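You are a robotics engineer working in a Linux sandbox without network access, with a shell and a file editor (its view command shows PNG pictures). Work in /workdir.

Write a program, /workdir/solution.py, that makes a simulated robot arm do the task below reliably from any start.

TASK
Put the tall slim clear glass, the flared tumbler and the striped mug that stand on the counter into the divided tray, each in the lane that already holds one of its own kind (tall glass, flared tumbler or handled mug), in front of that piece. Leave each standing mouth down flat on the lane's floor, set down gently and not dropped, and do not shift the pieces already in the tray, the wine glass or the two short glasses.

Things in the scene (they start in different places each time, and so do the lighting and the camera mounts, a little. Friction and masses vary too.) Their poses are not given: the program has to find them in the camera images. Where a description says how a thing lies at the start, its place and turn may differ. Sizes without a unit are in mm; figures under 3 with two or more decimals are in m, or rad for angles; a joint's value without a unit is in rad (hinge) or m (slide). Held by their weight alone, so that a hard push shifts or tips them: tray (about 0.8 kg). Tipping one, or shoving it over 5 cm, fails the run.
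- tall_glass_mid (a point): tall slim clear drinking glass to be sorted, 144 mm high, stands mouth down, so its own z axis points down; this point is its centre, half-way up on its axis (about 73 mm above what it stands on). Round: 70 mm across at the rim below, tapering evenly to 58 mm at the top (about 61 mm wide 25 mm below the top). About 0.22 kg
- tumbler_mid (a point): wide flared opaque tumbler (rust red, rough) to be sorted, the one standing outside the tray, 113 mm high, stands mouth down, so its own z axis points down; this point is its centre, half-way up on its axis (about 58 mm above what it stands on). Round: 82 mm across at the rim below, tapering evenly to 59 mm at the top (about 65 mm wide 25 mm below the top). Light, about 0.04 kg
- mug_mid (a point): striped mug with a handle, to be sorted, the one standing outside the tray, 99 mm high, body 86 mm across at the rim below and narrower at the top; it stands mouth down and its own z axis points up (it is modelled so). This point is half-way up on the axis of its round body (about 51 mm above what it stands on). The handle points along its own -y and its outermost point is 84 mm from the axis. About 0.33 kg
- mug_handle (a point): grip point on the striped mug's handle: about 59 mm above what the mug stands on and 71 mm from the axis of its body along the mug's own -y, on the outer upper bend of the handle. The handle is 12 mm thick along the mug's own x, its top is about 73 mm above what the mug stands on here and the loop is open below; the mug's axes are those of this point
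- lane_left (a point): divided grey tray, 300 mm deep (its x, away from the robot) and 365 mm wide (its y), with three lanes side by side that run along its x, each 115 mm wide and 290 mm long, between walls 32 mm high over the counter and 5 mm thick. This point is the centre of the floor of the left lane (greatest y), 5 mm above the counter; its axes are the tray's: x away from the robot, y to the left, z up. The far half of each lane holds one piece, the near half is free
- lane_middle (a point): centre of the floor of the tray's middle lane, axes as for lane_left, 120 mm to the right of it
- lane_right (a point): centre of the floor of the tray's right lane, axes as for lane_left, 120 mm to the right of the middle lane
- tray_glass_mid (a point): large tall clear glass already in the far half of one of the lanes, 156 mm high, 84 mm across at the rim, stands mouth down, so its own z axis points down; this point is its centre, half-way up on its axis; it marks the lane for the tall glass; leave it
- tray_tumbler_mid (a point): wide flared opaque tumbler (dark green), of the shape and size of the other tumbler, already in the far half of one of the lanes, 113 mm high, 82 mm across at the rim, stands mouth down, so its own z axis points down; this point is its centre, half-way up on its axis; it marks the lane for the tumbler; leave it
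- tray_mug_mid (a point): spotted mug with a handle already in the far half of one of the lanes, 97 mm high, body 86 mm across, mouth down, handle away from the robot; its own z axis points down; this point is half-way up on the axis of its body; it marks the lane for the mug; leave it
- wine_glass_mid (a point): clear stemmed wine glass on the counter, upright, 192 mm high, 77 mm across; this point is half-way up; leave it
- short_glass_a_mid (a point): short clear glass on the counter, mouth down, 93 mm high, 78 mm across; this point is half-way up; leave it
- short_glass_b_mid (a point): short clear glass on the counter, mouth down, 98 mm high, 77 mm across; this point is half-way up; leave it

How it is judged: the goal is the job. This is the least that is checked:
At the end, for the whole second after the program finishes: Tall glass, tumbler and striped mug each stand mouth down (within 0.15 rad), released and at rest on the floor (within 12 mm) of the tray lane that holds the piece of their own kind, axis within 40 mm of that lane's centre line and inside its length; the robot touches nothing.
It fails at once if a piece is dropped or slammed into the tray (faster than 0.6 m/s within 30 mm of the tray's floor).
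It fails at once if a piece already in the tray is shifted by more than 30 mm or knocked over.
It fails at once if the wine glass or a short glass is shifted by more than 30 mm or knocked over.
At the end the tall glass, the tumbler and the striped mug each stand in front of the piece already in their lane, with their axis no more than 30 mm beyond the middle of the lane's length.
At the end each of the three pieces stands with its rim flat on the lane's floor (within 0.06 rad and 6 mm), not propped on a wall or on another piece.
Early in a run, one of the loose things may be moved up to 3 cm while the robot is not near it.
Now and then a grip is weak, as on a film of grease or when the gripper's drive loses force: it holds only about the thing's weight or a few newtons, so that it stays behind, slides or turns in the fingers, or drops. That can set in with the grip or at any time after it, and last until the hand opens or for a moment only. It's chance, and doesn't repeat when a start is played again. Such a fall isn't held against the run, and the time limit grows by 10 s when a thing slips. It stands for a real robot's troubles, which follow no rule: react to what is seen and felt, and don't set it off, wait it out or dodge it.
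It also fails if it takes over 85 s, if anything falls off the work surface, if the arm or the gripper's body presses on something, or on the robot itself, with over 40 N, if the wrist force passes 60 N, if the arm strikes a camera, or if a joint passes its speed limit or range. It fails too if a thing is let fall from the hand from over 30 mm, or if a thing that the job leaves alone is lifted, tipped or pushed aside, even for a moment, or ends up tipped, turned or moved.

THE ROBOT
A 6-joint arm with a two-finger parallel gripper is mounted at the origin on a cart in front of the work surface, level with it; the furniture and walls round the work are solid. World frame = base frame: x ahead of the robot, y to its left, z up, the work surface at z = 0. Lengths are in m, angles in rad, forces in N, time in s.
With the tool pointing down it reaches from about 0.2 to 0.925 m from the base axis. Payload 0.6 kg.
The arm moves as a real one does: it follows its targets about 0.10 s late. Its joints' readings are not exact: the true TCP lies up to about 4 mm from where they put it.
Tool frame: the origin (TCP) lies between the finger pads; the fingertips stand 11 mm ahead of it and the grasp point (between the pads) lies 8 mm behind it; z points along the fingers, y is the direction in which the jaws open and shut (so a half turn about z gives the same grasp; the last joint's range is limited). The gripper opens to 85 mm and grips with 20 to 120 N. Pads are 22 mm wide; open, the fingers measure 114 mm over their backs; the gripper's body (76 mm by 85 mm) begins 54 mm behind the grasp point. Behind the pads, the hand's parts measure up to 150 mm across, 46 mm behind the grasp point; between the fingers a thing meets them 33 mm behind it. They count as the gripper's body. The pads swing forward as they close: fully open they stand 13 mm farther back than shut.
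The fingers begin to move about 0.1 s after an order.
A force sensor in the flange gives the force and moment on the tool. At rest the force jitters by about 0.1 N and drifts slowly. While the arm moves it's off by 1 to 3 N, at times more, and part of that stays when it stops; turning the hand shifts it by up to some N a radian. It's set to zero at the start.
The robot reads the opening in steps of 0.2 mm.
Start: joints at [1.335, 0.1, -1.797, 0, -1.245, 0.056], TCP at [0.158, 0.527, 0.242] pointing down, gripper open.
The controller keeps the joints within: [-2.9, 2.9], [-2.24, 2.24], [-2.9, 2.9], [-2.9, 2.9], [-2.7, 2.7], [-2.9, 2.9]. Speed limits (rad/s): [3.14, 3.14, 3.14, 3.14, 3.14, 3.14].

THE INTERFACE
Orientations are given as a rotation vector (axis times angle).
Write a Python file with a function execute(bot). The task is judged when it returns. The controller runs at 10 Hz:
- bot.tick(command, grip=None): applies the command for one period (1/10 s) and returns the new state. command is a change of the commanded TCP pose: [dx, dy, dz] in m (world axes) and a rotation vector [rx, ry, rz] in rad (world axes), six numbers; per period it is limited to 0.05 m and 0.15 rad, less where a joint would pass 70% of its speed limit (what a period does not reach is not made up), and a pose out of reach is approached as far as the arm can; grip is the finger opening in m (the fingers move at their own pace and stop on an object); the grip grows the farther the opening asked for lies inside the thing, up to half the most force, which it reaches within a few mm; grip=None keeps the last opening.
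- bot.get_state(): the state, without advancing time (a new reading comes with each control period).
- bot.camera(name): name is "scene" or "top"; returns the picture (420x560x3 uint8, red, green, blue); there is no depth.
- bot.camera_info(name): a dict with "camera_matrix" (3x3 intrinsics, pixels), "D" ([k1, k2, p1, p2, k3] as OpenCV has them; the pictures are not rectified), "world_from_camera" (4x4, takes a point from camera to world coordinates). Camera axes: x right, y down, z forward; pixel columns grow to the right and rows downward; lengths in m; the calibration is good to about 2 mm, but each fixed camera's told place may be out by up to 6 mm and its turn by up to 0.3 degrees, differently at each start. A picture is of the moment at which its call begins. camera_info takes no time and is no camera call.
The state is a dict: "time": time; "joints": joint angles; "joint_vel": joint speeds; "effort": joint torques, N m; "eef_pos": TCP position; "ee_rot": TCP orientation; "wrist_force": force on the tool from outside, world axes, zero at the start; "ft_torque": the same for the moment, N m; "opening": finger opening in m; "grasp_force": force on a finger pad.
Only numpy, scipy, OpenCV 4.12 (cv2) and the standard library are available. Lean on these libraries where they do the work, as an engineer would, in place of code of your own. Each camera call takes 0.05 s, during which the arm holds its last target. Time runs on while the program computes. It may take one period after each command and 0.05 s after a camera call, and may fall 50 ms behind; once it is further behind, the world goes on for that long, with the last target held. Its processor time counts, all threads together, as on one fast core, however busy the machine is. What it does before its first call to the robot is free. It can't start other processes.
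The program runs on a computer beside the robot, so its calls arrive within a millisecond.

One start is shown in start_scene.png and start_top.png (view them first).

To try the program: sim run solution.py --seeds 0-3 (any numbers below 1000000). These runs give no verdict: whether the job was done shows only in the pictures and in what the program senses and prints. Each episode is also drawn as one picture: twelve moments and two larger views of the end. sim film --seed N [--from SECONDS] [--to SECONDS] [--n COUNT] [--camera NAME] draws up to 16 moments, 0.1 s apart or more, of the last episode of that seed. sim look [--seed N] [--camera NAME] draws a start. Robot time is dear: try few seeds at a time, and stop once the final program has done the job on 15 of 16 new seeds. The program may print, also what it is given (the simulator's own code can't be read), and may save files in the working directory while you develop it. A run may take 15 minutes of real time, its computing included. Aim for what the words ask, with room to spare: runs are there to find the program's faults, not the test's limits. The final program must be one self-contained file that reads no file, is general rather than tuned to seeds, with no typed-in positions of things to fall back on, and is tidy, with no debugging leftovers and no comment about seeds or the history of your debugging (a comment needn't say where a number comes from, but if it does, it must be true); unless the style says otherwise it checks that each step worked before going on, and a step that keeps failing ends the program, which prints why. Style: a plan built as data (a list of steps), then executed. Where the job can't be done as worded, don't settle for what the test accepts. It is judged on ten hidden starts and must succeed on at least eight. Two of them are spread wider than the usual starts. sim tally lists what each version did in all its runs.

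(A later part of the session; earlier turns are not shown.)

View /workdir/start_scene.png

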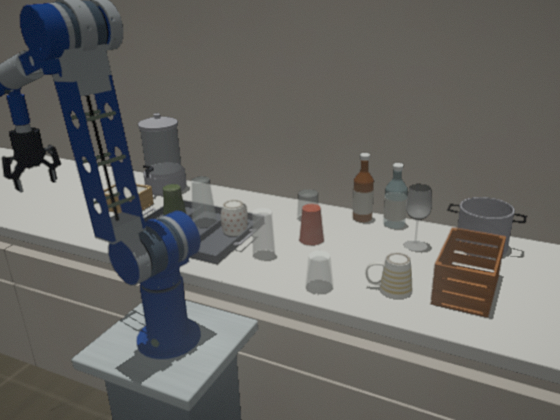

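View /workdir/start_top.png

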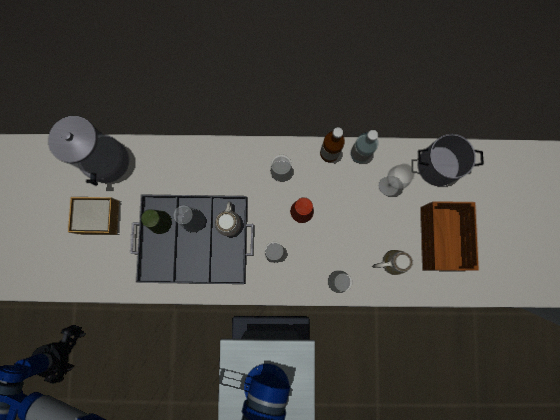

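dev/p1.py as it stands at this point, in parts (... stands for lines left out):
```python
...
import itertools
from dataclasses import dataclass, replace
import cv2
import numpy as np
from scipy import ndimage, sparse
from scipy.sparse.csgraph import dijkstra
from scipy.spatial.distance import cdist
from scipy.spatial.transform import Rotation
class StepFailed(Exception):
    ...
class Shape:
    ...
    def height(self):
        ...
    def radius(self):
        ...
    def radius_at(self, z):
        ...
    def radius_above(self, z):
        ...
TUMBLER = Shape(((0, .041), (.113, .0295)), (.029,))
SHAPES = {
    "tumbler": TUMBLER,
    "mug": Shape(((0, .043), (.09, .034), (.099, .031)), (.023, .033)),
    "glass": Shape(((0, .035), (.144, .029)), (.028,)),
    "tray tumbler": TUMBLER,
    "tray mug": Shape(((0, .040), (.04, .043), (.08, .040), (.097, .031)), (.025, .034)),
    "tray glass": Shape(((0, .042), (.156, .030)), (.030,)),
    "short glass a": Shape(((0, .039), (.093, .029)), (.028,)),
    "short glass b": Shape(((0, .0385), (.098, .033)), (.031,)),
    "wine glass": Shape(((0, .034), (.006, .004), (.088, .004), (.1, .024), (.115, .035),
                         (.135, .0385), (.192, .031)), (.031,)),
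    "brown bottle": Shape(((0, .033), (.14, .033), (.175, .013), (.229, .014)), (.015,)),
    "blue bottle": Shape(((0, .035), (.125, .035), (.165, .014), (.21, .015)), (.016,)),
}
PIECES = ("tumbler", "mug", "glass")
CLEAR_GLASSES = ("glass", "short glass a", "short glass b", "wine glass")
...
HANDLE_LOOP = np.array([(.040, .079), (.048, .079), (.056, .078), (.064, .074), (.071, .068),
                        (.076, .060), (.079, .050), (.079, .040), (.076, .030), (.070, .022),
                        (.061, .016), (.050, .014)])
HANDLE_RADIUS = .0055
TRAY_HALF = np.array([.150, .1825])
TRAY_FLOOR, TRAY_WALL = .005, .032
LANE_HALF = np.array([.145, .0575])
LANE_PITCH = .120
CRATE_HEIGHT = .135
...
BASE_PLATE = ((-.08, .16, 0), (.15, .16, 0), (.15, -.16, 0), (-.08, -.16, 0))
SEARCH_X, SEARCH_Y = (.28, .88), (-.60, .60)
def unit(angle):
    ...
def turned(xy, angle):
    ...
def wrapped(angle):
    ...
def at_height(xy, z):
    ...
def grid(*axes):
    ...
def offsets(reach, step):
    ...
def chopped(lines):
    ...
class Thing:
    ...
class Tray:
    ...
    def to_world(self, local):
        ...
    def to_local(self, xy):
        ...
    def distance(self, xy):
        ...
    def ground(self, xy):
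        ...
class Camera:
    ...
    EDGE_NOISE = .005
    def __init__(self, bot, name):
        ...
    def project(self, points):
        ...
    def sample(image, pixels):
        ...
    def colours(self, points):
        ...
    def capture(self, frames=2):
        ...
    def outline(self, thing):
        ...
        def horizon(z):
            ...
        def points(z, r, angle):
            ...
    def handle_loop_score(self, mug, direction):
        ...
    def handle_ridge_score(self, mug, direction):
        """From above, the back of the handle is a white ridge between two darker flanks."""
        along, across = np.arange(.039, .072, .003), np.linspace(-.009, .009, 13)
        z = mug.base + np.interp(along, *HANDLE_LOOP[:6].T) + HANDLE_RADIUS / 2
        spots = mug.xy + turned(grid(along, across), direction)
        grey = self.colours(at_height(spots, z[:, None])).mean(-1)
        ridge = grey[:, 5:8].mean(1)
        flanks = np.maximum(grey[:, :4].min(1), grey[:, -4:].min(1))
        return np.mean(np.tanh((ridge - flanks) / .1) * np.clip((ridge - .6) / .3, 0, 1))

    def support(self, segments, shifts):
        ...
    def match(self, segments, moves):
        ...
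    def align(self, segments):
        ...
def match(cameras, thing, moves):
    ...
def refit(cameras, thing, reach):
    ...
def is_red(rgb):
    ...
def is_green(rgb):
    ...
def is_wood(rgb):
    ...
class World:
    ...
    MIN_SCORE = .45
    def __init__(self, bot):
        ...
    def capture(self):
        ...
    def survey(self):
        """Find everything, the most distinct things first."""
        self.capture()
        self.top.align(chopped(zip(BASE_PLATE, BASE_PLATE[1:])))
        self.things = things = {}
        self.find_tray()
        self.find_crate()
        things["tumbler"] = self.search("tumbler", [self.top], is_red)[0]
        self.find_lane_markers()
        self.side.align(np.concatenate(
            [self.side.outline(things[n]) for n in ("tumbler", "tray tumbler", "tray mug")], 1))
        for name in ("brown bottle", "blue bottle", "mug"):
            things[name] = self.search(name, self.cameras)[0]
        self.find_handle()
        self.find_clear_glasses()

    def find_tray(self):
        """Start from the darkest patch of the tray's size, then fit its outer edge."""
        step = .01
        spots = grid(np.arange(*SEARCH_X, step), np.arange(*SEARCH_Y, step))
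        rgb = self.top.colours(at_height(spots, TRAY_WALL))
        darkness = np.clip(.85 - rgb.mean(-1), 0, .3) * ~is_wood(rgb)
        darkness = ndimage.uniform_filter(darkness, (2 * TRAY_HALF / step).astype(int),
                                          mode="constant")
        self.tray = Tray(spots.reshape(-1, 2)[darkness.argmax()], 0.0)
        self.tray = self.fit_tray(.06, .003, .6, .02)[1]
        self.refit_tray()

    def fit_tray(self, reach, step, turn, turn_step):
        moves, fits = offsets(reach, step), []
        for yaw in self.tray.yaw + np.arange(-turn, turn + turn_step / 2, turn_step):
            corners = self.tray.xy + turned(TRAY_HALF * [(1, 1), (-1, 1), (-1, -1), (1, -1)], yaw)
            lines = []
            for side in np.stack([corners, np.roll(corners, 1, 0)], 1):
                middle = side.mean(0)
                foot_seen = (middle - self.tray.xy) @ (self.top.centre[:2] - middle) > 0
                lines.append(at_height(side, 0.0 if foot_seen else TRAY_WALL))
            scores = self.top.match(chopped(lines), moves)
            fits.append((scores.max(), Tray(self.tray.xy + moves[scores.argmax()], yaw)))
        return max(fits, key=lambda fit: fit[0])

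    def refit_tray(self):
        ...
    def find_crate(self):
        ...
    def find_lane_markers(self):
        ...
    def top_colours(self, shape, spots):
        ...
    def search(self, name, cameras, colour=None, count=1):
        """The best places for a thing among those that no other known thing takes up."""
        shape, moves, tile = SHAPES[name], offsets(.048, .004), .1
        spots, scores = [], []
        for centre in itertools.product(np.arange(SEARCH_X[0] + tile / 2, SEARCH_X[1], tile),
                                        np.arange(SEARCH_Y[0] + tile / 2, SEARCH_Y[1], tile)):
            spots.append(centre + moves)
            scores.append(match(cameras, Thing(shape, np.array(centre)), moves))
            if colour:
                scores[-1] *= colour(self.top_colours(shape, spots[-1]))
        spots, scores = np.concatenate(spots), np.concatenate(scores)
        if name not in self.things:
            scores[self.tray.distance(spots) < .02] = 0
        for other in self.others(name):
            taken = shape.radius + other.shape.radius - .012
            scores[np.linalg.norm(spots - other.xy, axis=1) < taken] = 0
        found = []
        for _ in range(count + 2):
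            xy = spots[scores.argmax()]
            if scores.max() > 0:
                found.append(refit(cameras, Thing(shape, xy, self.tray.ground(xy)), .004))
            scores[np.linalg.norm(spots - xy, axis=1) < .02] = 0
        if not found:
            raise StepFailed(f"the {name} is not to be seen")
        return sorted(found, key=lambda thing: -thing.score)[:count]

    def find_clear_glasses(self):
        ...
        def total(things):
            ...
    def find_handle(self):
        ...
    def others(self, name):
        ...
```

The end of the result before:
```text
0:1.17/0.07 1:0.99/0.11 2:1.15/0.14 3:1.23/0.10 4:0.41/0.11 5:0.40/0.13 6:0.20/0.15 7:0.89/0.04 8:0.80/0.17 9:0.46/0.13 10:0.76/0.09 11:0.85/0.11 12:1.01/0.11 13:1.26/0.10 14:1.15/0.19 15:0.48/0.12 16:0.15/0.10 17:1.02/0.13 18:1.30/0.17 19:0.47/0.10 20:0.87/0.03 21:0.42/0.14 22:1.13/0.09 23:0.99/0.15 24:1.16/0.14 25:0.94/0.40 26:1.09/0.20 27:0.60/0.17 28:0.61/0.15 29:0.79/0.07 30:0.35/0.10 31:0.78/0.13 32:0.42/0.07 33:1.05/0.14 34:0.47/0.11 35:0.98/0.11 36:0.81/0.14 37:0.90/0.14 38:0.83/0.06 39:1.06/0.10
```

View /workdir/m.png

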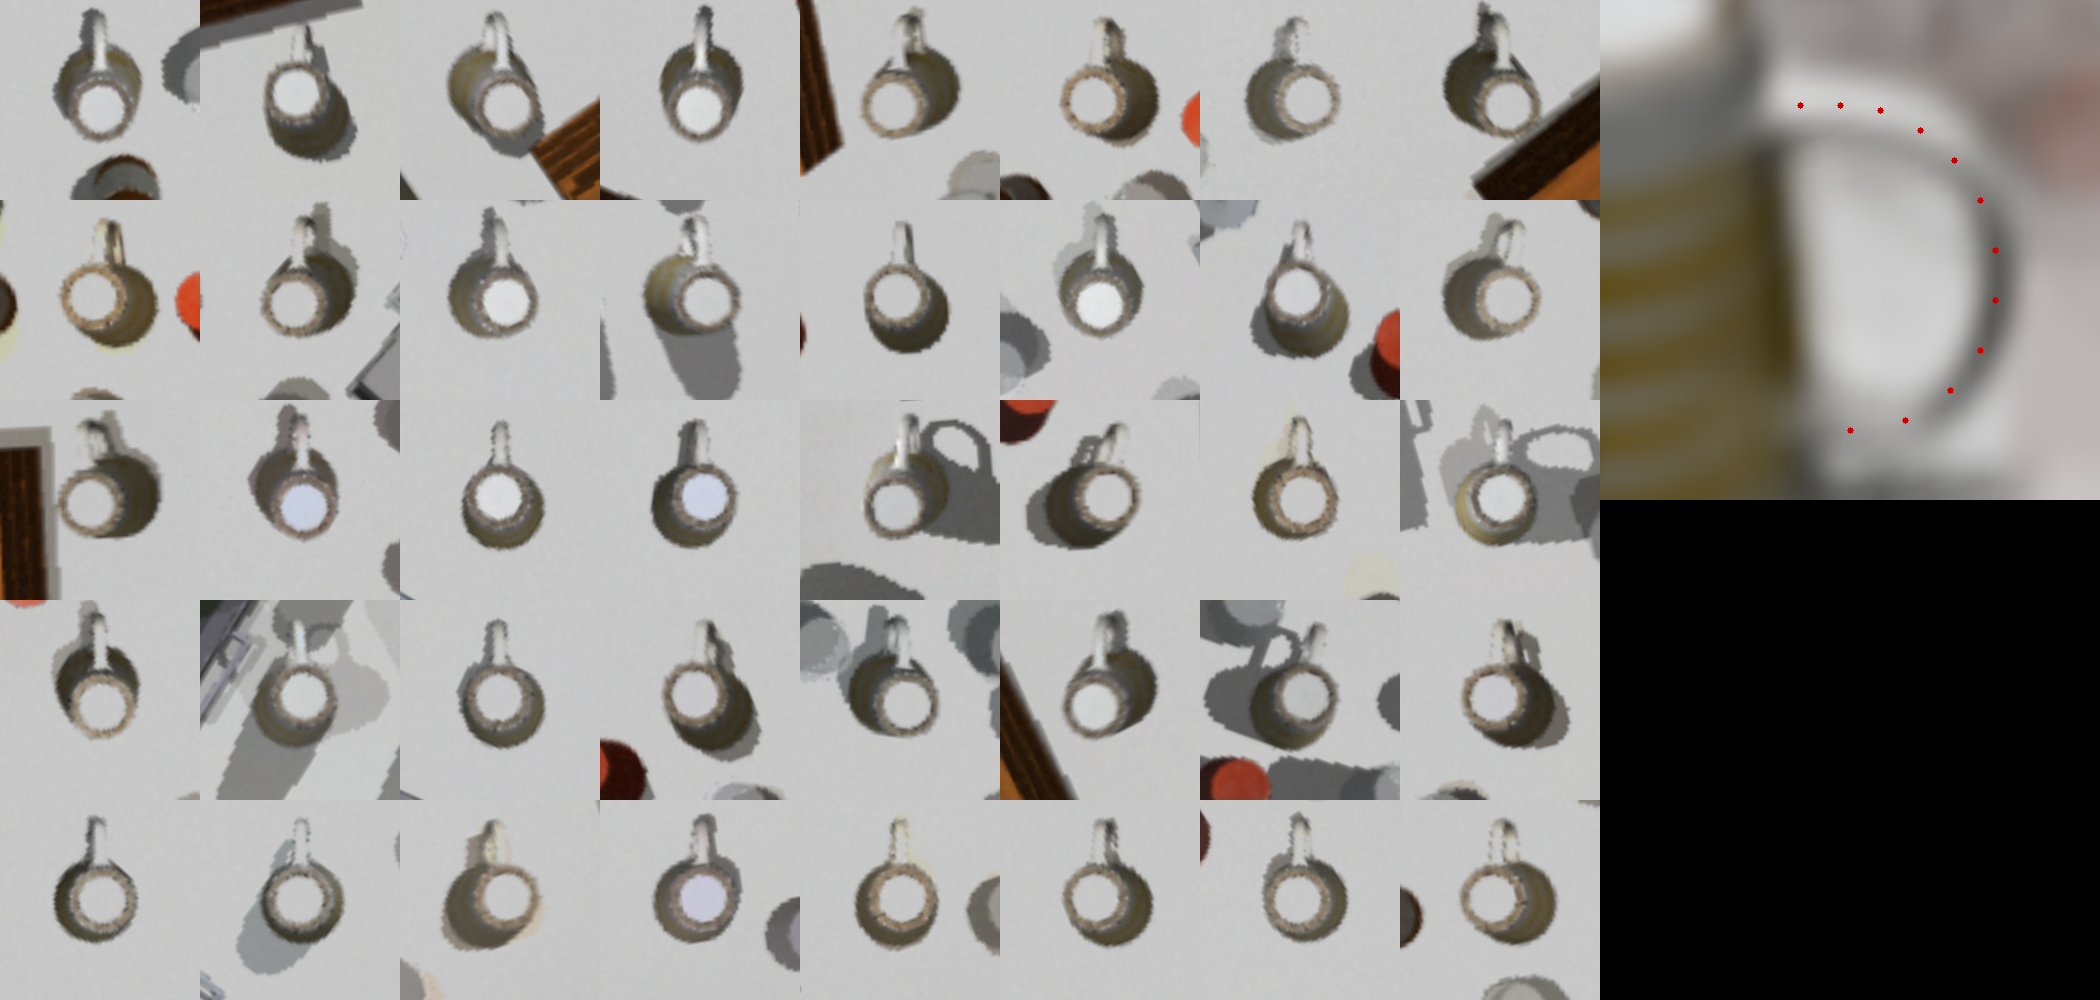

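```bash
cd /workdir; python3 - <<'E'
s=open('dev/p1.py').read()
s=s.replace('''        return np.mean(np.tanh((ridge - flanks) / .1) * np.clip((ridge - .6) / .3, 0, 1))
''','''        contrast = np.tanh((ridge - flanks) / .1) * np.clip((ridge - .6) / .3, 0, 1)
        bend = mug.xy + turned(grid(HANDLE_LOOP[4:9, 0], across), direction)
        texture = self.colours(at_height(bend, mug.base + HANDLE_LOOP[4:9, 1:])).mean(-1).std()
        return contrast.mean() + .3 * np.tanh(texture / .06)
''')
s=s.replace('''        self.find_clear_glasses()

''','''        self.find_clear_glasses()

    def update(self):
        """With the arm out of the way, find everything again near where it was."""
        self.capture()
        self.refit_tray()
        for name, thing in self.things.items():
            found = refit(self.viewers(thing), thing, .036)
            if found.score < self.MIN_SCORE:
                found = replace(thing, score=found.score)
            self.things[name] = found
        self.find_handle()

    def viewers(self, thing):
        """The arm's shoulder hides part of the tray from the side camera."""
        return [self.top] if thing.base else self.cameras

    def moved(self, names):
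        """Those things that a camera plainly sees elsewhere. The arm may hide some."""
        def elsewhere(camera, thing):
            found = refit([camera], thing, .034)
            here = refit([camera], thing, .002)
            return found.score > max(here.score + .15, .6)

        self.capture()
        return [n for n in names if any(elsewhere(c, self.things[n]) for c in self.cameras)]

''',1)
open('dev/p1.py','w').write(s)
E
cat > dev/p2.py <<'E'


# ---------------------------------------------------------------- planning

OPEN = .085
GRIP_DEPTH = .032           # of the TCP below the top of a piece
TRAVEL_Z = .26              # the empty hand clears everything at this height
CARRY_HEIGHTS = (.050, .120, .140, .180, .215)  # of the rim; the lowest with a free way is used
YAW_RANGE = 2.65            # of the hand against the arm's bearing, within the last joint's range
MASS = {"tumbler": .04, "mug": .33, "glass": .22}

# The hand as upright cylinders: tool x, tool y, radius, height of the underside over the TCP.
HAND = np.array([(0, .044, .016, -.008), (0, -.044, .016, -.008),
                 (0, .050, .021, .022), (0, -.050, .021, .022),
                 (0, .055, .022, .040), (0, -.055, .022, .040),
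                 (0, 0, .048, .055)])


def grip_height(shape):
    return shape.height - GRIP_DEPTH


def held_cylinders(piece, yaw):
    """A piece in the form of HAND, as it sits in a hand that has gripped it at this yaw."""
    rim = -grip_height(piece.shape)
    cylinders = [(0, 0, piece.shape.radius, rim)]
    if piece.handle is not None:
        cylinders += [(*(r * unit(piece.handle - yaw)), .008, rim + .01) for r in (.058, .076)]
    return np.array(cylinders)


def clearance(cylinders, xy, z, yaw, things, crate):
    """Sideways gap between the cylinders, with the TCP at each xy, and what reaches up to them."""
    gap = np.full(len(xy), .1)
    for *offset, radius, underside in cylinders:
        level = z + underside - .012
        discs = [(*p, .003) for p in crate if CRATE_HEIGHT > level]
        for thing in things:
            if thing.base + thing.shape.height > level:
                discs.append((*thing.xy, thing.shape.radius_above(level - thing.base)))
            if thing.handle is not None and thing.base + .086 > level:
                discs += [(*(thing.xy + r * unit(thing.handle)), .012) for r in (.055, .073)]
        if discs:
            discs = np.array(discs)
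            gaps = cdist(xy + turned(offset, yaw), discs[:, :2]) - discs[:, 2]
            gap = np.minimum(gap, gaps.min(1) - radius)
    return gap


def wall_clearance(cylinders, xy, yaw, tray, lane):
    """Gap between the cylinders and the walls of the lane whose centre line is at y = lane."""
    return np.min([(LANE_HALF - np.abs(tray.to_local(xy + turned(c[:2], yaw)) - (0, lane))).min(-1)
                   - c[2] for c in cylinders], 0)


def risk(gap):
    return np.exp(-gap / .007)


def lane_at(tray, xy):
    return np.clip(np.round(tray.to_local(xy)[1] / LANE_PITCH), -1, 1) * LANE_PITCH


def own_lane(world, name):
    return lane_at(world.tray, world.things["tray " + name].xy)


def reachable_yaws(xy):
    return np.arctan2(xy[1], xy[0]) + np.linspace(-YAW_RANGE, YAW_RANGE, 45)


@dataclass(frozen=True)
class Transfer:
    pick_yaw: float
    place_yaw: float
    placed: Thing   # the piece as it will stand in the tray
    gap: float      # least clearance at either end
    cost: float


def choose_transfer(world, things, name):
    """The grip and the place in the lane that leave most room, with little turning between."""
    piece, tray, lane = things[name], world.tray, own_lane(world, name)
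    others = [thing for other, thing in things.items() if other != name]
    z = grip_height(piece.shape)
    along, place_yaws = grid(np.arange(-.092, -.04, .004),
                             reachable_yaws(tray.to_world((-.07, lane)))).reshape(-1, 2).T
    spots = tray.to_world(np.stack([along, np.full_like(along, lane)], 1))
    hand_gaps = clearance(HAND, spots, TRAY_FLOOR + z, place_yaws, others, world.crate)
    pick_yaws = reachable_yaws(piece.xy)
    pick_gaps = clearance(HAND, np.tile(piece.xy, (len(pick_yaws), 1)), piece.base + z,
                          pick_yaws, others, world.crate)
    options = []
    for yaw, pick_gap in zip(pick_yaws, pick_gaps):
        towards_finger = 0.0 if piece.handle is None else abs(np.sin(piece.handle - yaw))
        if towards_finger > .72:
            continue
        held = held_cylinders(piece, yaw)
        gaps = np.array([hand_gaps, np.full(len(spots), pick_gap),
                         clearance(held, spots, TRAY_FLOOR + z, place_yaws, others, ()),
                         wall_clearance(held, spots, place_yaws, tray, lane)])
        costs = (risk(gaps).sum(0) + .03 * np.abs(place_yaws - yaw) + .005 * abs(yaw)
                 + .3 * towards_finger ** 2 + .5 * np.abs(along + LANE_HALF[0] / 2))
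        i = costs.argmin()
        handle = None if piece.handle is None else piece.handle + place_yaws[i] - yaw
        placed = replace(piece, xy=spots[i], base=TRAY_FLOOR, handle=handle)
        options.append(Transfer(yaw, place_yaws[i], placed, gaps[:, i].min(), costs[i]))
    return min(options, key=lambda option: option.cost)


def choose_order(world, things, names):
    """The order that leaves most room, preferably filling the farthest lane first."""
    if not names:
        return 0.0, []
    options = []
    for name in names:
        rest = [other for other in names if other != name]
        transfer = choose_transfer(world, things, name)
        in_the_way = sum(own_lane(world, other) > own_lane(world, name) for other in rest)
        cost, order = choose_order(world, {**things, name: transfer.placed}, rest)
        options.append((transfer.cost + .05 * in_the_way + cost, [name] + order))
    return min(options)


def find_way(world, name, cylinders, start, goal):
    """A level path of (x, y, z, yaw) poses that keeps clear of everything, or None."""
    step, z, others = .01, start[2], world.others(name)
    xs = np.arange(min(SEARCH_X[0] + .06, start[0], goal[0]), SEARCH_X[1] - .1, step)
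    ys = np.arange(min(start[1], goal[1]) - .08, max(start[1], goal[1]) + .08, step)
    yaws = np.linspace(start[3], goal[3], 2 + int(abs(goal[3] - start[3]) / .2))
    spots = grid(xs, ys).reshape(-1, 2)
    gaps = np.concatenate([clearance(cylinders, spots, z, a, others, world.crate) for a in yaws])
    costs = 1 + 30 * np.exp(-np.maximum(gaps, -.02) / .01)

    nodes = np.arange(len(gaps)).reshape(len(yaws), len(xs), len(ys))
    cut = {1: slice(1, None), 0: slice(None), -1: slice(None, -1)}
    edges = []
    for move in ((0, 1, 0), (0, 0, 1), (0, 1, 1), (0, 1, -1), (1, 0, 0), (1, 0, 1), (1, -1, 0)):
        a, b = (nodes[tuple(cut[sign * m] for m in move)].ravel() for sign in (-1, 1))
        edges.append((np.linalg.norm(move) * (costs[a] + costs[b]), a, b))
    weights, a, b = (np.concatenate(column) for column in zip(*edges))
    first, last = cdist([start[:2], goal[:2]], spots).argmin(1) + (0, nodes[-1, 0, 0])
    graph = sparse.csr_matrix((weights, (a, b)), shape=(len(gaps),) * 2)
    onward = dijkstra(graph, directed=False, indices=last, return_predecessors=True)[1]

    path, node = [start], onward[first]
    while node != last:
        path.append((*spots[node % len(spots)], z, yaws[node // len(spots)]))
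        node = onward[node]
    path = np.vstack([start, ndimage.gaussian_filter1d(path + [goal], 1.2, 0, mode="nearest"), goal])
    gaps = clearance(cylinders, path[:, :2], z, path[:, 3], others, world.crate)
    needed = np.clip(min(gaps[0], gaps[-1]) - .003, .010, .018)
    return path if gaps.min() >= needed else None


def nearest_free_spot(world, name, held, pose):
    """The closest place, on the counter or in a lane, where a held piece can be stood."""
    spots = pose[:2] + offsets(.15, .005)
    z = grip_height(SHAPES[name])
    room = clearance(np.vstack([HAND, held]), spots, z, pose[3], world.others(name), world.crate)
    level = np.all([world.tray.distance(spots + turned(c[:2], pose[3])) > c[2] + .035
                    for c in held], 0) & (spots[:, 0] > SEARCH_X[0] + .05)
    for lane in (-LANE_PITCH, 0, LANE_PITCH):
        level |= wall_clearance(held, spots, pose[3], world.tray, lane) > .009
    costs = np.linalg.norm(spots - pose[:2], axis=1) + ~level + (room < .01) * risk(room)
    return spots[costs.argmin()]


# ------------------------------------------------------------------ motion

class Arm:
    """Moves the downward-pointing hand. A pose is (x, y, z, yaw of the tool's x axis)."""
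    PERIOD = .1
    TURN_RATE = 1.2

    def __init__(self, bot):
        self.bot = bot
        self.state = bot.get_state()
        self.target = self.pose
        self.home = self.pose

    @property
    def pose(self):
        x_axis = Rotation.from_rotvec(self.state["ee_rot"]).apply((1, 0, 0))
        rough = self.state["joints"][0] - self.state["joints"][5]
        yaw = rough + wrapped(np.arctan2(x_axis[1], x_axis[0]) - rough)
        return np.append(self.state["eef_pos"], yaw)

    @property
    def opening(self):
        return self.state["opening"]

    @property
    def force(self):
        return np.asarray(self.state["wrist_force"])

    def at_z(self, z):
        return np.array([*self.target[:2], z, self.target[3]])

    def tick(self, pose=None, grip=None):
        change = np.zeros(4) if pose is None else pose - self.target
        self.state = self.bot.tick([*change[:3], 0, 0, change[3]], grip)
        self.target = self.target + change

    def wait(self, ticks):
        for _ in range(ticks):
            self.tick()

    def follow(self, poses, speed, watch=None, ramp=3):
        """Pass through the poses with eased starts and corners, calling watch each period."""
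        path = np.vstack([self.target, poses])
        legs = np.diff(path, axis=0)
        spans = np.maximum(np.linalg.norm(legs[:, :3], axis=1) / speed,
                           np.abs(legs[:, 3]) / self.TURN_RATE)
        times = np.append(0, np.cumsum(spans + 1e-9))
        count = int(np.ceil(times[-1] / self.PERIOD))
        clock = np.arange(2 - ramp, count + ramp) * times[-1] / count
        eased = [np.convolve(np.interp(clock, times, column), np.ones(ramp) / ramp, "valid")
                 for column in path.T]
        for pose in np.transpose(eased):
            self.tick(pose)
            if watch:
                watch()

    def arrive(self):
        """Come to rest, and make up for whatever the controller left out on the way."""
        goal = self.target
        for _ in range(4):
            self.wait(2)
            error = self.pose - goal
            if np.linalg.norm(error[:3]) < .0015 and abs(error[3]) < .02:
                return
            if np.abs(self.state["joint_vel"]).max() < .03:
                self.target = self.pose
                self.follow([goal], .15, ramp=1)
        raise StepFailed(f"the hand does not reach {goal.round(3)}")

    def travel(self, goal):
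        """Move the empty hand up, over everything and down to the goal."""
        self.follow([self.at_z(TRAVEL_Z), (*goal[:2], TRAVEL_Z, goal[3])], .4)
        self.follow([goal], .3, ramp=2)

    def set_fingers(self, opening):
        self.tick(grip=opening)
        self.tick()
        for _ in range(20):
            before = self.opening
            self.tick()
            if abs(self.opening - before) < .0003:
                return


# --------------------------------------------------------------- the steps

class Job:
    """The steps of the plan. Each takes a piece's name and raises StepFailed if it fails."""

    def __init__(self, bot):
        self.arm, self.world = Arm(bot), World(bot)
        self.transfer = None
        self.held = None        # cylinders of the piece in the hand
        self.width = None       # finger opening when it was gripped

    def survey(self, _):
        self.world.survey()
        for name in PIECES:
            if self.world.things[name].score < World.MIN_SCORE:
                raise StepFailed(f"the {name} is not to be seen")

    def approach(self, name):
        world = self.world
        piece = world.things[name]
        if piece.score < World.MIN_SCORE:
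            raise StepFailed(f"the {name} is not seen standing anywhere")
        self.transfer = choose_transfer(world, world.things, name)
        if self.transfer.gap < 0:
            raise StepFailed(f"there is no room for the hand round the {name}")
        above = piece.base + piece.shape.height + .02
        self.arm.travel(np.array([*piece.xy, above, self.transfer.pick_yaw]))
        moved = world.moved(world.things)
        if moved:
            raise StepFailed(f"moved since the last look: {', '.join(moved)}")
        self.arm.arrive()

    def grip(self, name):
        arm, piece = self.arm, self.world.things[name]
        z = piece.base + grip_height(piece.shape)
        free = arm.force

        def watch():
            if np.linalg.norm(arm.force - free) > 8:
                raise StepFailed(f"the fingers ran into something at the {name}")

        arm.follow([arm.at_z(z)], .06, watch)
        arm.wait(1)
        expected = 2 * piece.shape.radius_at(grip_height(piece.shape))
        arm.set_fingers(expected - .02)
        if abs(arm.opening - expected) > .007:
            raise StepFailed(f"the fingers closed to {arm.opening * 1000:.0f} mm on the {name}")
        self.held, self.width = held_cylinders(piece, arm.target[3]), arm.opening

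    def slid(self, name):
        """How far the piece has slid down: it tapers, so the fingers close as it does."""
        shape = SHAPES[name]
        taper = 2 * (shape.radius - shape.radius_at(shape.height)) / shape.height
        return max(self.width - self.arm.opening - .0004, 0) / taper

    def watch_grip(self, name):
        if self.slid(name) > .008:
            raise StepFailed(f"the {name} slipped in the fingers")

    def carry(self, name):
        arm, transfer = self.arm, self.transfer
        for rim in CARRY_HEIGHTS:
            start = arm.at_z(rim + grip_height(SHAPES[name]))
            goal = np.array([*transfer.placed.xy, start[2], transfer.place_yaw])
            path = find_way(self.world, name, np.vstack([HAND, self.held]), start, goal)
            if path is not None:
                break
        else:
            raise StepFailed(f"there is no free way to the tray for the {name}")
        arm.follow([start], .12, lambda: self.watch_grip(name))
        arm.follow(path, .22, lambda: self.watch_grip(name))
        arm.arrive()
        self.watch_grip(name)

    def set_down(self, name):
        """Lower the piece until the wrist feels it stand."""
        arm = self.arm
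        floor = self.world.tray.ground(arm.target[:2]) + grip_height(SHAPES[name])
        expected = floor + min(self.slid(name), GRIP_DEPTH)
        hanging = arm.force[2]
        while arm.force[2] - hanging < 9.81 * MASS[name] + 3:
            if arm.target[2] < floor - .012:
                raise StepFailed(f"no floor was felt under the {name}")
            step = np.clip((arm.target[2] - expected - .004) * .4, .001, .015)
            arm.tick(arm.at_z(arm.target[2] - step))
        arm.tick(arm.at_z(arm.pose[2]))
        if arm.target[2] > expected + .012:
            raise StepFailed(f"the {name} met something above the floor")

    def release(self, name):
        arm, world = self.arm, self.world
        xy = arm.target[:2]
        world.things[name] = replace(world.things[name], xy=xy, base=world.tray.ground(xy))
        self.held = None
        arm.set_fingers(OPEN)
        if arm.opening < OPEN - .003:
            raise StepFailed("the fingers did not open")
        arm.follow([arm.at_z(arm.target[2] + GRIP_DEPTH + .015)], .2, ramp=2)

    def look(self, name):
        """Take the arm out of the cameras' way and bring the world up to date."""
        arm, world = self.arm, self.world
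        yaws = reachable_yaws(arm.home)
        arm.travel(np.array([*arm.home[:2], TRAVEL_Z, np.clip(arm.target[3], yaws[0], yaws[-1])]))
        world.update()
        if world.things[name].score < World.MIN_SCORE:
            world.things[name] = world.search(name, world.cameras)[0]
            world.find_handle()

    def in_place(self, name):
        piece = self.world.things[name]
        along, across = self.world.tray.to_local(piece.xy) - (0, own_lane(self.world, name))
        slack = LANE_HALF - piece.shape.radius + .003
        return piece.score >= World.MIN_SCORE and -slack[0] < along < 0 and abs(across) < slack[1]

    def verify(self, name):
        self.look(name)
        if not self.in_place(name):
            raise StepFailed(f"the {name} is not seen standing in its lane")

    def recover(self, name):
        """Stand the piece down if it is still in the hand, let go, and look again."""
        arm = self.arm
        if self.held is not None:
            arm.wait(2)
            if self.slid(name) < GRIP_DEPTH + .01:
                xy = nearest_free_spot(self.world, name, self.held, arm.target)
                raised = arm.at_z(arm.target[2] + self.slid(name))
                arm.follow([raised, (*xy, *raised[2:])], .15)
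                try:
                    self.set_down(name)
                except StepFailed as failure:
                    print(failure)
            self.release(name)
        else:
            arm.tick(arm.at_z(arm.pose[2] + .002))
            arm.set_fingers(OPEN)
        self.look(name)


@dataclass(frozen=True)
class Step:
    action: object      # a method of Job
    piece: str = None


PIECE_STEPS = (Job.approach, Job.grip, Job.carry, Job.set_down, Job.release, Job.verify)
MAX_FAILURES = 3


def run(job, plan):
    """Do the steps in turn. After a failure, start that piece's steps again."""
    failures = dict.fromkeys(plan, 0)
    todo = list(plan)
    while todo:
        step = todo.pop(0)
        try:
            step.action(job, step.piece)
        except StepFailed as failure:
            print(f"{step.action.__name__}: {failure}")
            failures[step] += 1
            todo = [s for s in todo if s.piece != step.piece]
            if step.piece:
                job.recover(step.piece)
                if job.in_place(step.piece):
                    continue
            if failures[step] >= MAX_FAILURES:
                raise StepFailed(f"{step.action.__name__} keeps failing: {failure}") from failure
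            todo = [s for s in plan if s.piece == step.piece] + todo


def execute(bot):
    cv2.setNumThreads(1)
    job = Job(bot)
    try:
        run(job, [Step(Job.survey)])
        order = choose_order(job.world, job.world.things, PIECES)[1]
        plan = [Step(action, piece) for piece in order for action in PIECE_STEPS]
        run(job, plan)
    except StepFailed as failure:
        print(f"Stopped: {failure}")
    else:
        print("Done: all three pieces stand in their lanes.")
E
cat > dev/log.py <<'E'


# ---- development logging
import pickle as _pk, hashlib as _h
_execute=execute
class _Rec:
    def __init__(s,b): s.b=b;s.log=[];s.im=[];s.tag=''
    def tick(s,c,grip=None):
        st=s.b.tick(c,grip);s.log.append((s.tag,c,grip,st));return st
    def get_state(s):return s.b.get_state()
    def camera_info(s,n):return s.b.camera_info(n)
    def camera(s,n):
        i=s.b.camera(n);s.im.append((n,s.b.get_state()['time'],s.tag,i));return i
def _wrap(f):
    def g(job,name):
        b=job.arm.bot;b.tag=f.__name__+' '+str(name);n0=len(b.log);old=dict(job.world.things)
        try:f(job,name)
        finally:
            a=job.arm;L=[l[3] for l in b.log[n0:]] or [a.state];k=f.__name__;x=''
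            if k=='approach':x=f'gap {job.transfer.gap*1e3:.0f} yaw {job.transfer.pick_yaw:.1f}>{job.transfer.place_yaw:.1f}';print(name,end=': ')
            if k=='grip':x=f'w {a.opening*1e3:.1f} F {a.force.round(0)}'
            if k=='carry':x=f'rim {(a.target[2]-grip_height(SHAPES[name]))*1e3:.0f} w {a.opening*1e3:.1f} gf {min(s["grasp_force"] for s in L):.0f}'
            if k=='set_down':x=f'dz {(a.pose[2]-grip_height(SHAPES[name])-.005)*1e3:.1f} Fz {max(s["wrist_force"][2] for s in L):.0f}'
            if k in('verify','recover'):
                w=job.world;t=w.things[name]
                x=f'{((w.tray.to_local(t.xy)-(0,own_lane(w,name)))*1e3).round()} s {t.score:.2f} '+str({n:round(float(np.linalg.norm(t.xy-old[n].xy)*1e3),1) for n,t in w.things.items() if np.linalg.norm(t.xy-old[n].xy)>.002})+'\n'
            print(f'{k[:3]}@{a.state["time"]:.1f} {x}',end='' if x[-1:]=='\n' else '| ')
    g.__name__=f.__name__;return g
PIECE_STEPS=tuple(map(_wrap,PIECE_STEPS));Job.recover=_wrap(Job.recover)
def execute(bot):
    r=_Rec(bot);s0=bot.get_state()
    try:_execute(r)
    finally:_pk.dump(dict(log=r.log,im=r.im,state=s0,top_info=bot.camera_info('top'),scene_info=bot.camera_info('scene')),open('run.pkl','wb'))
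E
cat > dev/go.sh <<'E'
cd /workdir; cat dev/p1.py dev/p2.py > solution.py; cat solution.py dev/log.py > dev/logged.py
for s in "$@"; do sim run dev/logged.py --seeds $s; mv run.pkl data/run$s.pkl; done
E
bash dev/go.sh 0
```

```text
seed 0: ran (60.27 s, 3.37 s of it while the program computed)
  peaks (forces smoothed over 0.04 s; joint_speed as a share of its limit): {'wrist_N': 12.07, 'joint_speed': 0.44}
  printed:
    tumbler: app@5.2 gap 16 yaw -0.2>-0.2| approach: moved since the last look: glass
    rec@8.5 [  -0. -417.] s 1.17 {'glass': 16.5}
    tumbler: app@12.0 gap 16 yaw -0.2>-0.2| gri@13.6 w 61.3 F [ 0. -5.  7.]| car@16.8 rim 50 w 61.3 gf 64| set@18.1 dz 2.0 Fz 7| rel@18.9 | ver@20.7 [-73.   2.] s 1.20 {'tumbler': 2.7}
    glass: app@25.0 gap 22 yaw 0.8>0.7| gri@26.7 w 57.9 F [ 1. -0.  2.]| car@30.8 rim 50 w 57.9 gf 64| set@32.2 dz 1.1 Fz 6| rel@33.1 | ver@35.0 [-70.   3.] s 1.07 {'glass': 3.6}
    mug: app@38.9 gap 14 yaw -0.9>-0.8| gri@40.5 w 68.2 F [ 0. -7.  7.]| car@40.9 rim 30 w 65.9 gf 1| carry: the mug slipped in the fingers
    rec@45.8 [ 141. -239.] s 0.83 {}
    mug: app@49.8 gap 15 yaw -0.9>-0.8| gri@51.4 w 68.4 F [ 0. -7.  5.]| car@54.2 rim 50 w 68.4 gf 68| set@55.6 dz 1.5 Fz 8| rel@56.5 | ver@58.6 [-49.  -0.] s 0.75 {'mug': 3.0}
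    Done: all three pieces stand in their lanes.
seed 0 drawn, picture: /workdir/pics/film_41_0.png
1 run
```

View /workdir/pics/film_41_0.png

```bash
cd /workdir; cat > dev/pl.py <<'E'
import pickle,sys,numpy as np
np.set_printoptions(suppress=True,linewidth=200)
d=pickle.load(open(f'data/run{sys.argv[1]}.pkl','rb'))
for tag,c,g,s in d['log']:
    if float(sys.argv[2])<=s['time']<=float(sys.argv[3]):print(f"{s['time']:.1f} {tag[:5]}",(s['eef_pos']*1e3).round(1),s['wrist_force'].round(1),s['ft_torque'].round(2),f"{s['opening']*1e3:.1f} {s['grasp_force']:.1f}")
E
python3 dev/pl.py 0 12.6 14.4; echo; python3 dev/pl.py 0 17 18.9;echo; python3 dev/pl.py 0 39.7 43.5
```

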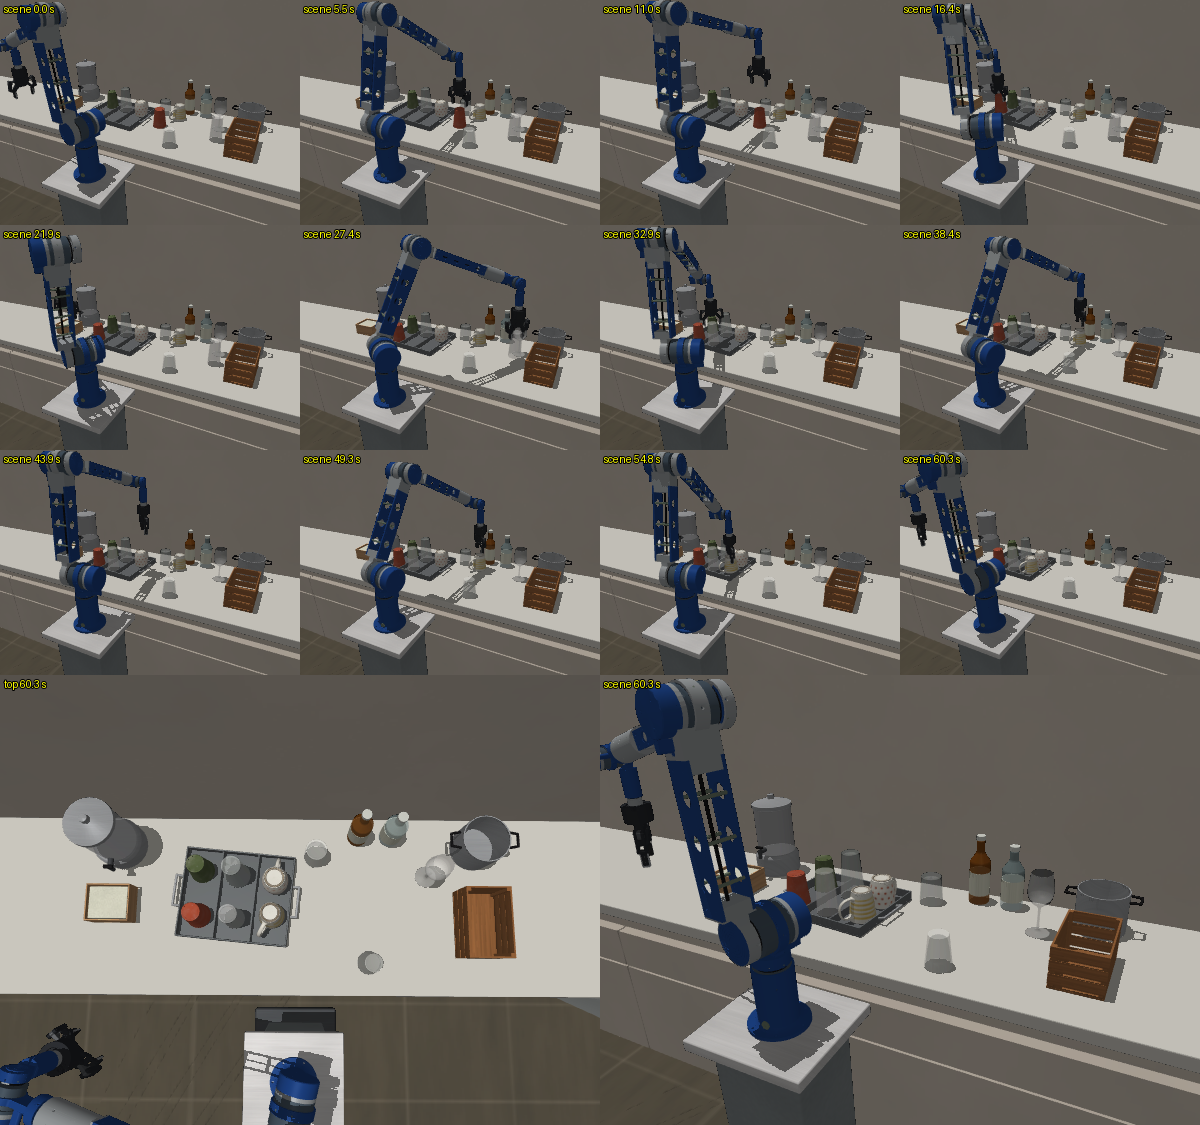

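```text
12.6 grip  [ 556.7 -105.4  109.8] [ 3.  -4.7  0.4] [-0.17 -0.11 -0.05] 85.0 0.0
12.7 grip  [ 556.7 -105.4  104.1] [ 3.2 -4.9  0.3] [-0.16 -0.11 -0.04] 85.0 0.0
12.8 grip  [ 556.7 -105.4   98.3] [ 3.6 -5.2  0.6] [-0.18 -0.13 -0.05] 85.0 0.0
12.9 grip  [ 556.7 -105.4   92.6] [ 3.5 -5.1  0.2] [-0.17 -0.12 -0.05] 85.0 0.0
13.0 grip  [ 556.6 -105.3   87.1] [ 3.8 -5.   0.1] [-0.17 -0.13 -0.06] 85.0 0.0
13.1 grip  [ 556.5 -105.3   83.4] [ 3.3 -5.   0.2] [-0.17 -0.11 -0.06] 85.0 0.0
13.2 grip  [ 556.5 -105.3   81.7] [ 3.6 -5.  -0.2] [-0.17 -0.11 -0.05] 85.0 0.0
13.3 grip  [ 556.6 -105.4   81.6] [ 3.1 -5.3 -0.2] [-0.18 -0.09 -0.05] 85.0 0.0
13.4 grip  [ 556.6 -105.3   81.6] [ 3.  -5.1  0.1] [-0.18 -0.1  -0.05] 72.8 0.0
13.5 grip  [ 556.8 -105.6   82.6] [ 0.9 -3.4  7.8] [-0.11  0.39 -0.1 ] 61.5 63.4
13.6 grip  [ 557.  -105.6   82.7] [ 0.4 -4.8  7.1] [-0.2   0.48 -0.1 ] 61.3 65.1
13.7 carry [ 556.9 -105.7   82.8] [ 3.8 -5.5 -0.5] [-0.25 -0.13 -0.06] 61.3 64.4
13.8 carry [ 555.8 -105.4   84.7] [ 2.9 -5.4 -1.3] [-0.19 -0.11 -0.05] 61.3 64.5
13.9 carry [ 555.4 -105.3   91.4] [ 2.8 -5.3 -1.4] [-0.19 -0.1  -0.06] 61.3 64.5
14.0 carry [ 556.1 -105.4  101.9] [ 3.2 -4.3 -0.7] [-0.16 -0.11 -0.05] 61.3 64.5
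14.1 carry [ 556.7 -105.4  112.8] [ 3.4 -4.8 -1.1] [-0.17 -0.11 -0.05] 61.3 64.5
14.2 carry [ 556.9 -105.4  122.4] [ 2.9 -4.9 -0.4] [-0.17 -0.1  -0.05] 61.3 64.5
14.3 carry [ 557.1 -105.4  128.9] [ 3.6 -5.2 -0.6] [-0.19 -0.11 -0.05] 61.3 64.5

17.0 set_d [527.5 317.  117.9] [ 3.6 -4.6  0.9] [-0.14 -0.13 -0.06] 61.3 64.5
17.1 set_d [526.1 316.1 105.7] [ 3.3 -4.9 -0.2] [-0.17 -0.11 -0.06] 61.3 64.5
17.2 set_d [526.2 316.   99. ] [ 3.6 -5.5 -0.4] [-0.18 -0.12 -0.05] 61.3 64.5
17.3 set_d [526.6 316.2  95.8] [ 3.6 -5.1 -0.8] [-0.19 -0.13 -0.05] 61.3 64.5
17.4 set_d [527.  316.3  94.1] [ 3.5 -5.6 -0.6] [-0.2  -0.11 -0.05] 61.3 64.5
17.5 set_d [527.  316.3  92.9] [ 3.3 -5.7 -1.4] [-0.2  -0.1  -0.05] 61.3 64.5
17.6 set_d [527.1 316.3  91.9] [ 3.1 -5.  -1.5] [-0.19 -0.1  -0.05] 61.3 64.5
17.7 set_d [527.1 316.3  90.8] [ 3.  -4.6 -0.9] [-0.16 -0.11 -0.05] 61.3 64.5
17.8 set_d [527.  316.3  89.7] [ 3.1 -4.3 -0.5] [-0.15 -0.1  -0.05] 61.3 64.5
17.9 set_d [527.  316.2  88.6] [ 3.8 -4.6 -0.1] [-0.16 -0.12 -0.05] 61.3 64.5
18.0 set_d [527.  316.3  88. ] [ 1.4 -4.4  6.8] [-0.11  0.37 -0.07] 61.3 65.5
18.1 set_d [527.  316.2  88. ] [ 1.2 -4.2  6.9] [-0.14  0.38 -0.07] 61.3 65.5
18.2 relea [526.9 316.2  88. ] [ 2.7 -4.3  3. ] [-0.02  0.07 -0.06] 61.3 65.0
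18.3 relea [526.9 316.1  87.9] [ 4.  -5.5 -0.3] [-0.19 -0.12 -0.06] 74.1 0.0
18.4 relea [526.8 316.   87.9] [ 3.9 -5.2  0.6] [-0.18 -0.15 -0.06] 84.8 0.0
18.5 relea [526.8 316.   87.9] [ 4.1 -5.3  0.4] [-0.19 -0.13 -0.06] 85.0 0.0
18.6 relea [526.3 315.7  89.1] [ 3.6 -4.6 -1.5] [-0.17 -0.11 -0.06] 85.0 0.0
18.7 relea [525.9 315.4  97.2] [ 3.4 -4.5 -1.6] [-0.18 -0.1  -0.05] 85.0 0.0
18.8 relea [526.6 315.9 113. ] [ 3.6 -4.  -0.6] [-0.16 -0.12 -0.06] 85.0 0.0

39.7 grip  [ 691.2 -181.9   84.4] [ 3.2 -7.8  0.2] [-0.26 -0.1  -0.08] 85.0 0.0
39.8 grip  [ 691.2 -181.9   78.6] [ 2.  -7.7 -0.1] [-0.26 -0.08 -0.08] 85.0 0.0
39.9 grip  [ 691.1 -181.8   73.1] [ 2.6 -7.7  0.1] [-0.26 -0.07 -0.08] 85.0 0.0
40.0 grip  [ 691.  -181.8   69.3] [ 2.8 -7.6 -0.5] [-0.27 -0.09 -0.08] 85.0 0.0
40.1 grip  [ 691.  -181.8   67.6] [ 1.8 -7.9 -0.6] [-0.28 -0.06 -0.07] 85.0 0.0
40.2 grip  [ 691.1 -181.8   67.5] [ 2.2 -7.6 -0.3] [-0.27 -0.07 -0.08] 85.0 0.0
40.3 grip  [ 691.1 -181.9   67.6] [ 2.1 -7.8 -0.1] [-0.27 -0.07 -0.08] 72.8 0.0
40.4 grip  [ 691.5 -181.8   69. ] [ 0.2 -6.8  5. ] [-0.04  0.36 -0.06] 68.2 68.5
40.5 grip  [ 691.5 -181.9   69.1] [ 0.3 -6.9  7.2] [-0.28  0.47 -0.11] 68.2 68.2
40.6 carry [ 691.5 -181.9   68.9] [ 1.4 -8.1  0.8] [-0.48  0.15 -0.08] 71.0 9.7
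40.7 carry [ 691.  -181.6   70.7] [ 3.5 -7.5  0.9] [-0.14 -0.25 -0.08] 71.0 1.1
40.8 carry [ 690.5 -181.5   77.4] [ 2.6 -6.5 -0.1] [-0.09 -0.16 -0.09] 68.6 4.6
40.9 carry [ 690.4 -181.6   87.9] [ 0.9 -9.2  0.9] [-0.5   0.2  -0.08] 65.9 6.9
41.0 recov [ 691.4 -181.8   97.2] [ 1.2 -8.6  1.7] [-0.38  0.07 -0.05] 63.3 7.0
41.1 recov [ 692.  -181.9   99.1] [ 2.1 -7.9  1.6] [-0.34 -0.07 -0.02] 62.8 7.2
41.2 recov [ 691.8 -181.9   99.1] [ 3.4 -6.9  0.5] [-0.17 -0.28 -0.04] 62.8 6.8
41.3 recov [ 690.9 -181.6  101.4] [ 3.4 -7.5  0.3] [-0.18 -0.2  -0.05] 62.1 7.0
41.4 recov [ 691.  -182.   108.9] [ 2.5 -8.  -0.4] [-0.26 -0.08 -0.08] 53.3 0.0
41.5 recov [ 691.  -181.9  114.7] [ 1.8 -7.2 -1. ] [-0.25 -0.05 -0.07] 52.6 0.0
41.6 recov [ 691.1 -181.9  117. ] [ 2.5 -7.3 -0.3] [-0.25 -0.07 -0.07] 52.6 0.0
41.7 recov [ 691.9 -182.1  114.1] [ 2.5 -7.5  0.2] [-0.25 -0.08 -0.07] 52.6 0.0
41.8 recov [ 691.3 -181.9  109.5] [ 2.2 -8.2  0.1] [-0.27 -0.07 -0.09] 52.6 0.0
41.9 recov [ 691.2 -181.9  108. ] [-0.2 -7.3  9.2] [-0.2   0.56 -0.08] 52.6 4.5
42.0 recov [ 691.2 -181.9  108. ] [-0.3 -7.1  8.8] [-0.2   0.59 -0.09] 52.6 4.4
42.1 recov [ 691.1 -181.9  108.2] [ 2.  -7.9  2.6] [-0.29  0.09 -0.09] 52.6 1.5
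42.2 recov [ 691.1 -181.8  108.1] [ 2.4 -7.7 -0.8] [-0.28 -0.07 -0.08] 65.7 0.0
42.3 recov [ 691.  -181.8  108.1] [ 2.4 -8.2 -0.6] [-0.28 -0.07 -0.08] 79.2 0.0
42.4 recov [ 691.  -181.8  108.1] [ 2.3 -8.1 -0.3] [-0.28 -0.07 -0.08] 85.0 0.0
42.5 recov [ 691.  -181.8  108.1] [ 2.4 -8.2 -0.4] [-0.27 -0.08 -0.09] 85.0 0.0
42.6 recov [ 690.4 -181.7  109. ] [ 2.6 -8.3 -1.2] [-0.29 -0.09 -0.08] 85.0 0.0
42.7 recov [ 689.9 -181.6  116.9] [ 2.9 -7.8 -1.3] [-0.28 -0.08 -0.07] 85.0 0.0
42.8 recov [ 690.7 -181.7  132.8] [ 2.2 -7.2 -0.3] [-0.25 -0.05 -0.07] 85.0 0.0
42.9 recov [ 691.8 -182.   149. ] [ 2.4 -7.  -0.4] [-0.27 -0.06 -0.08] 85.0 0.0
43.0 recov [ 691.7 -182.   158.8] [ 2.4 -7.6 -0.5] [-0.26 -0.07 -0.08] 85.0 0.0
43.1 recov [ 690.4 -181.7  172. ] [ 2.6 -8.1 -2. ] [-0.27 -0.07 -0.08] 85.0 0.0
43.2 recov [ 689.6 -181.3  197.5] [ 2.8 -7.6 -1.7] [-0.29 -0.09 -0.08] 85.0 0.0
43.3 recov [ 686.7 -176.9  230.1] [ 3.6 -9.9  1.8] [-0.33 -0.13 -0.08] 85.0 0.0
43.4 recov [ 676.9 -162.6  253.1] [ 4.1 -9.6  1. ] [-0.36 -0.15 -0.09] 85.0 0.0
43.5 recov [ 658.1 -137.6  261.9] [ 3.4 -8.   0.9] [-0.3  -0.12 -0.08] 85.0 0.0
```

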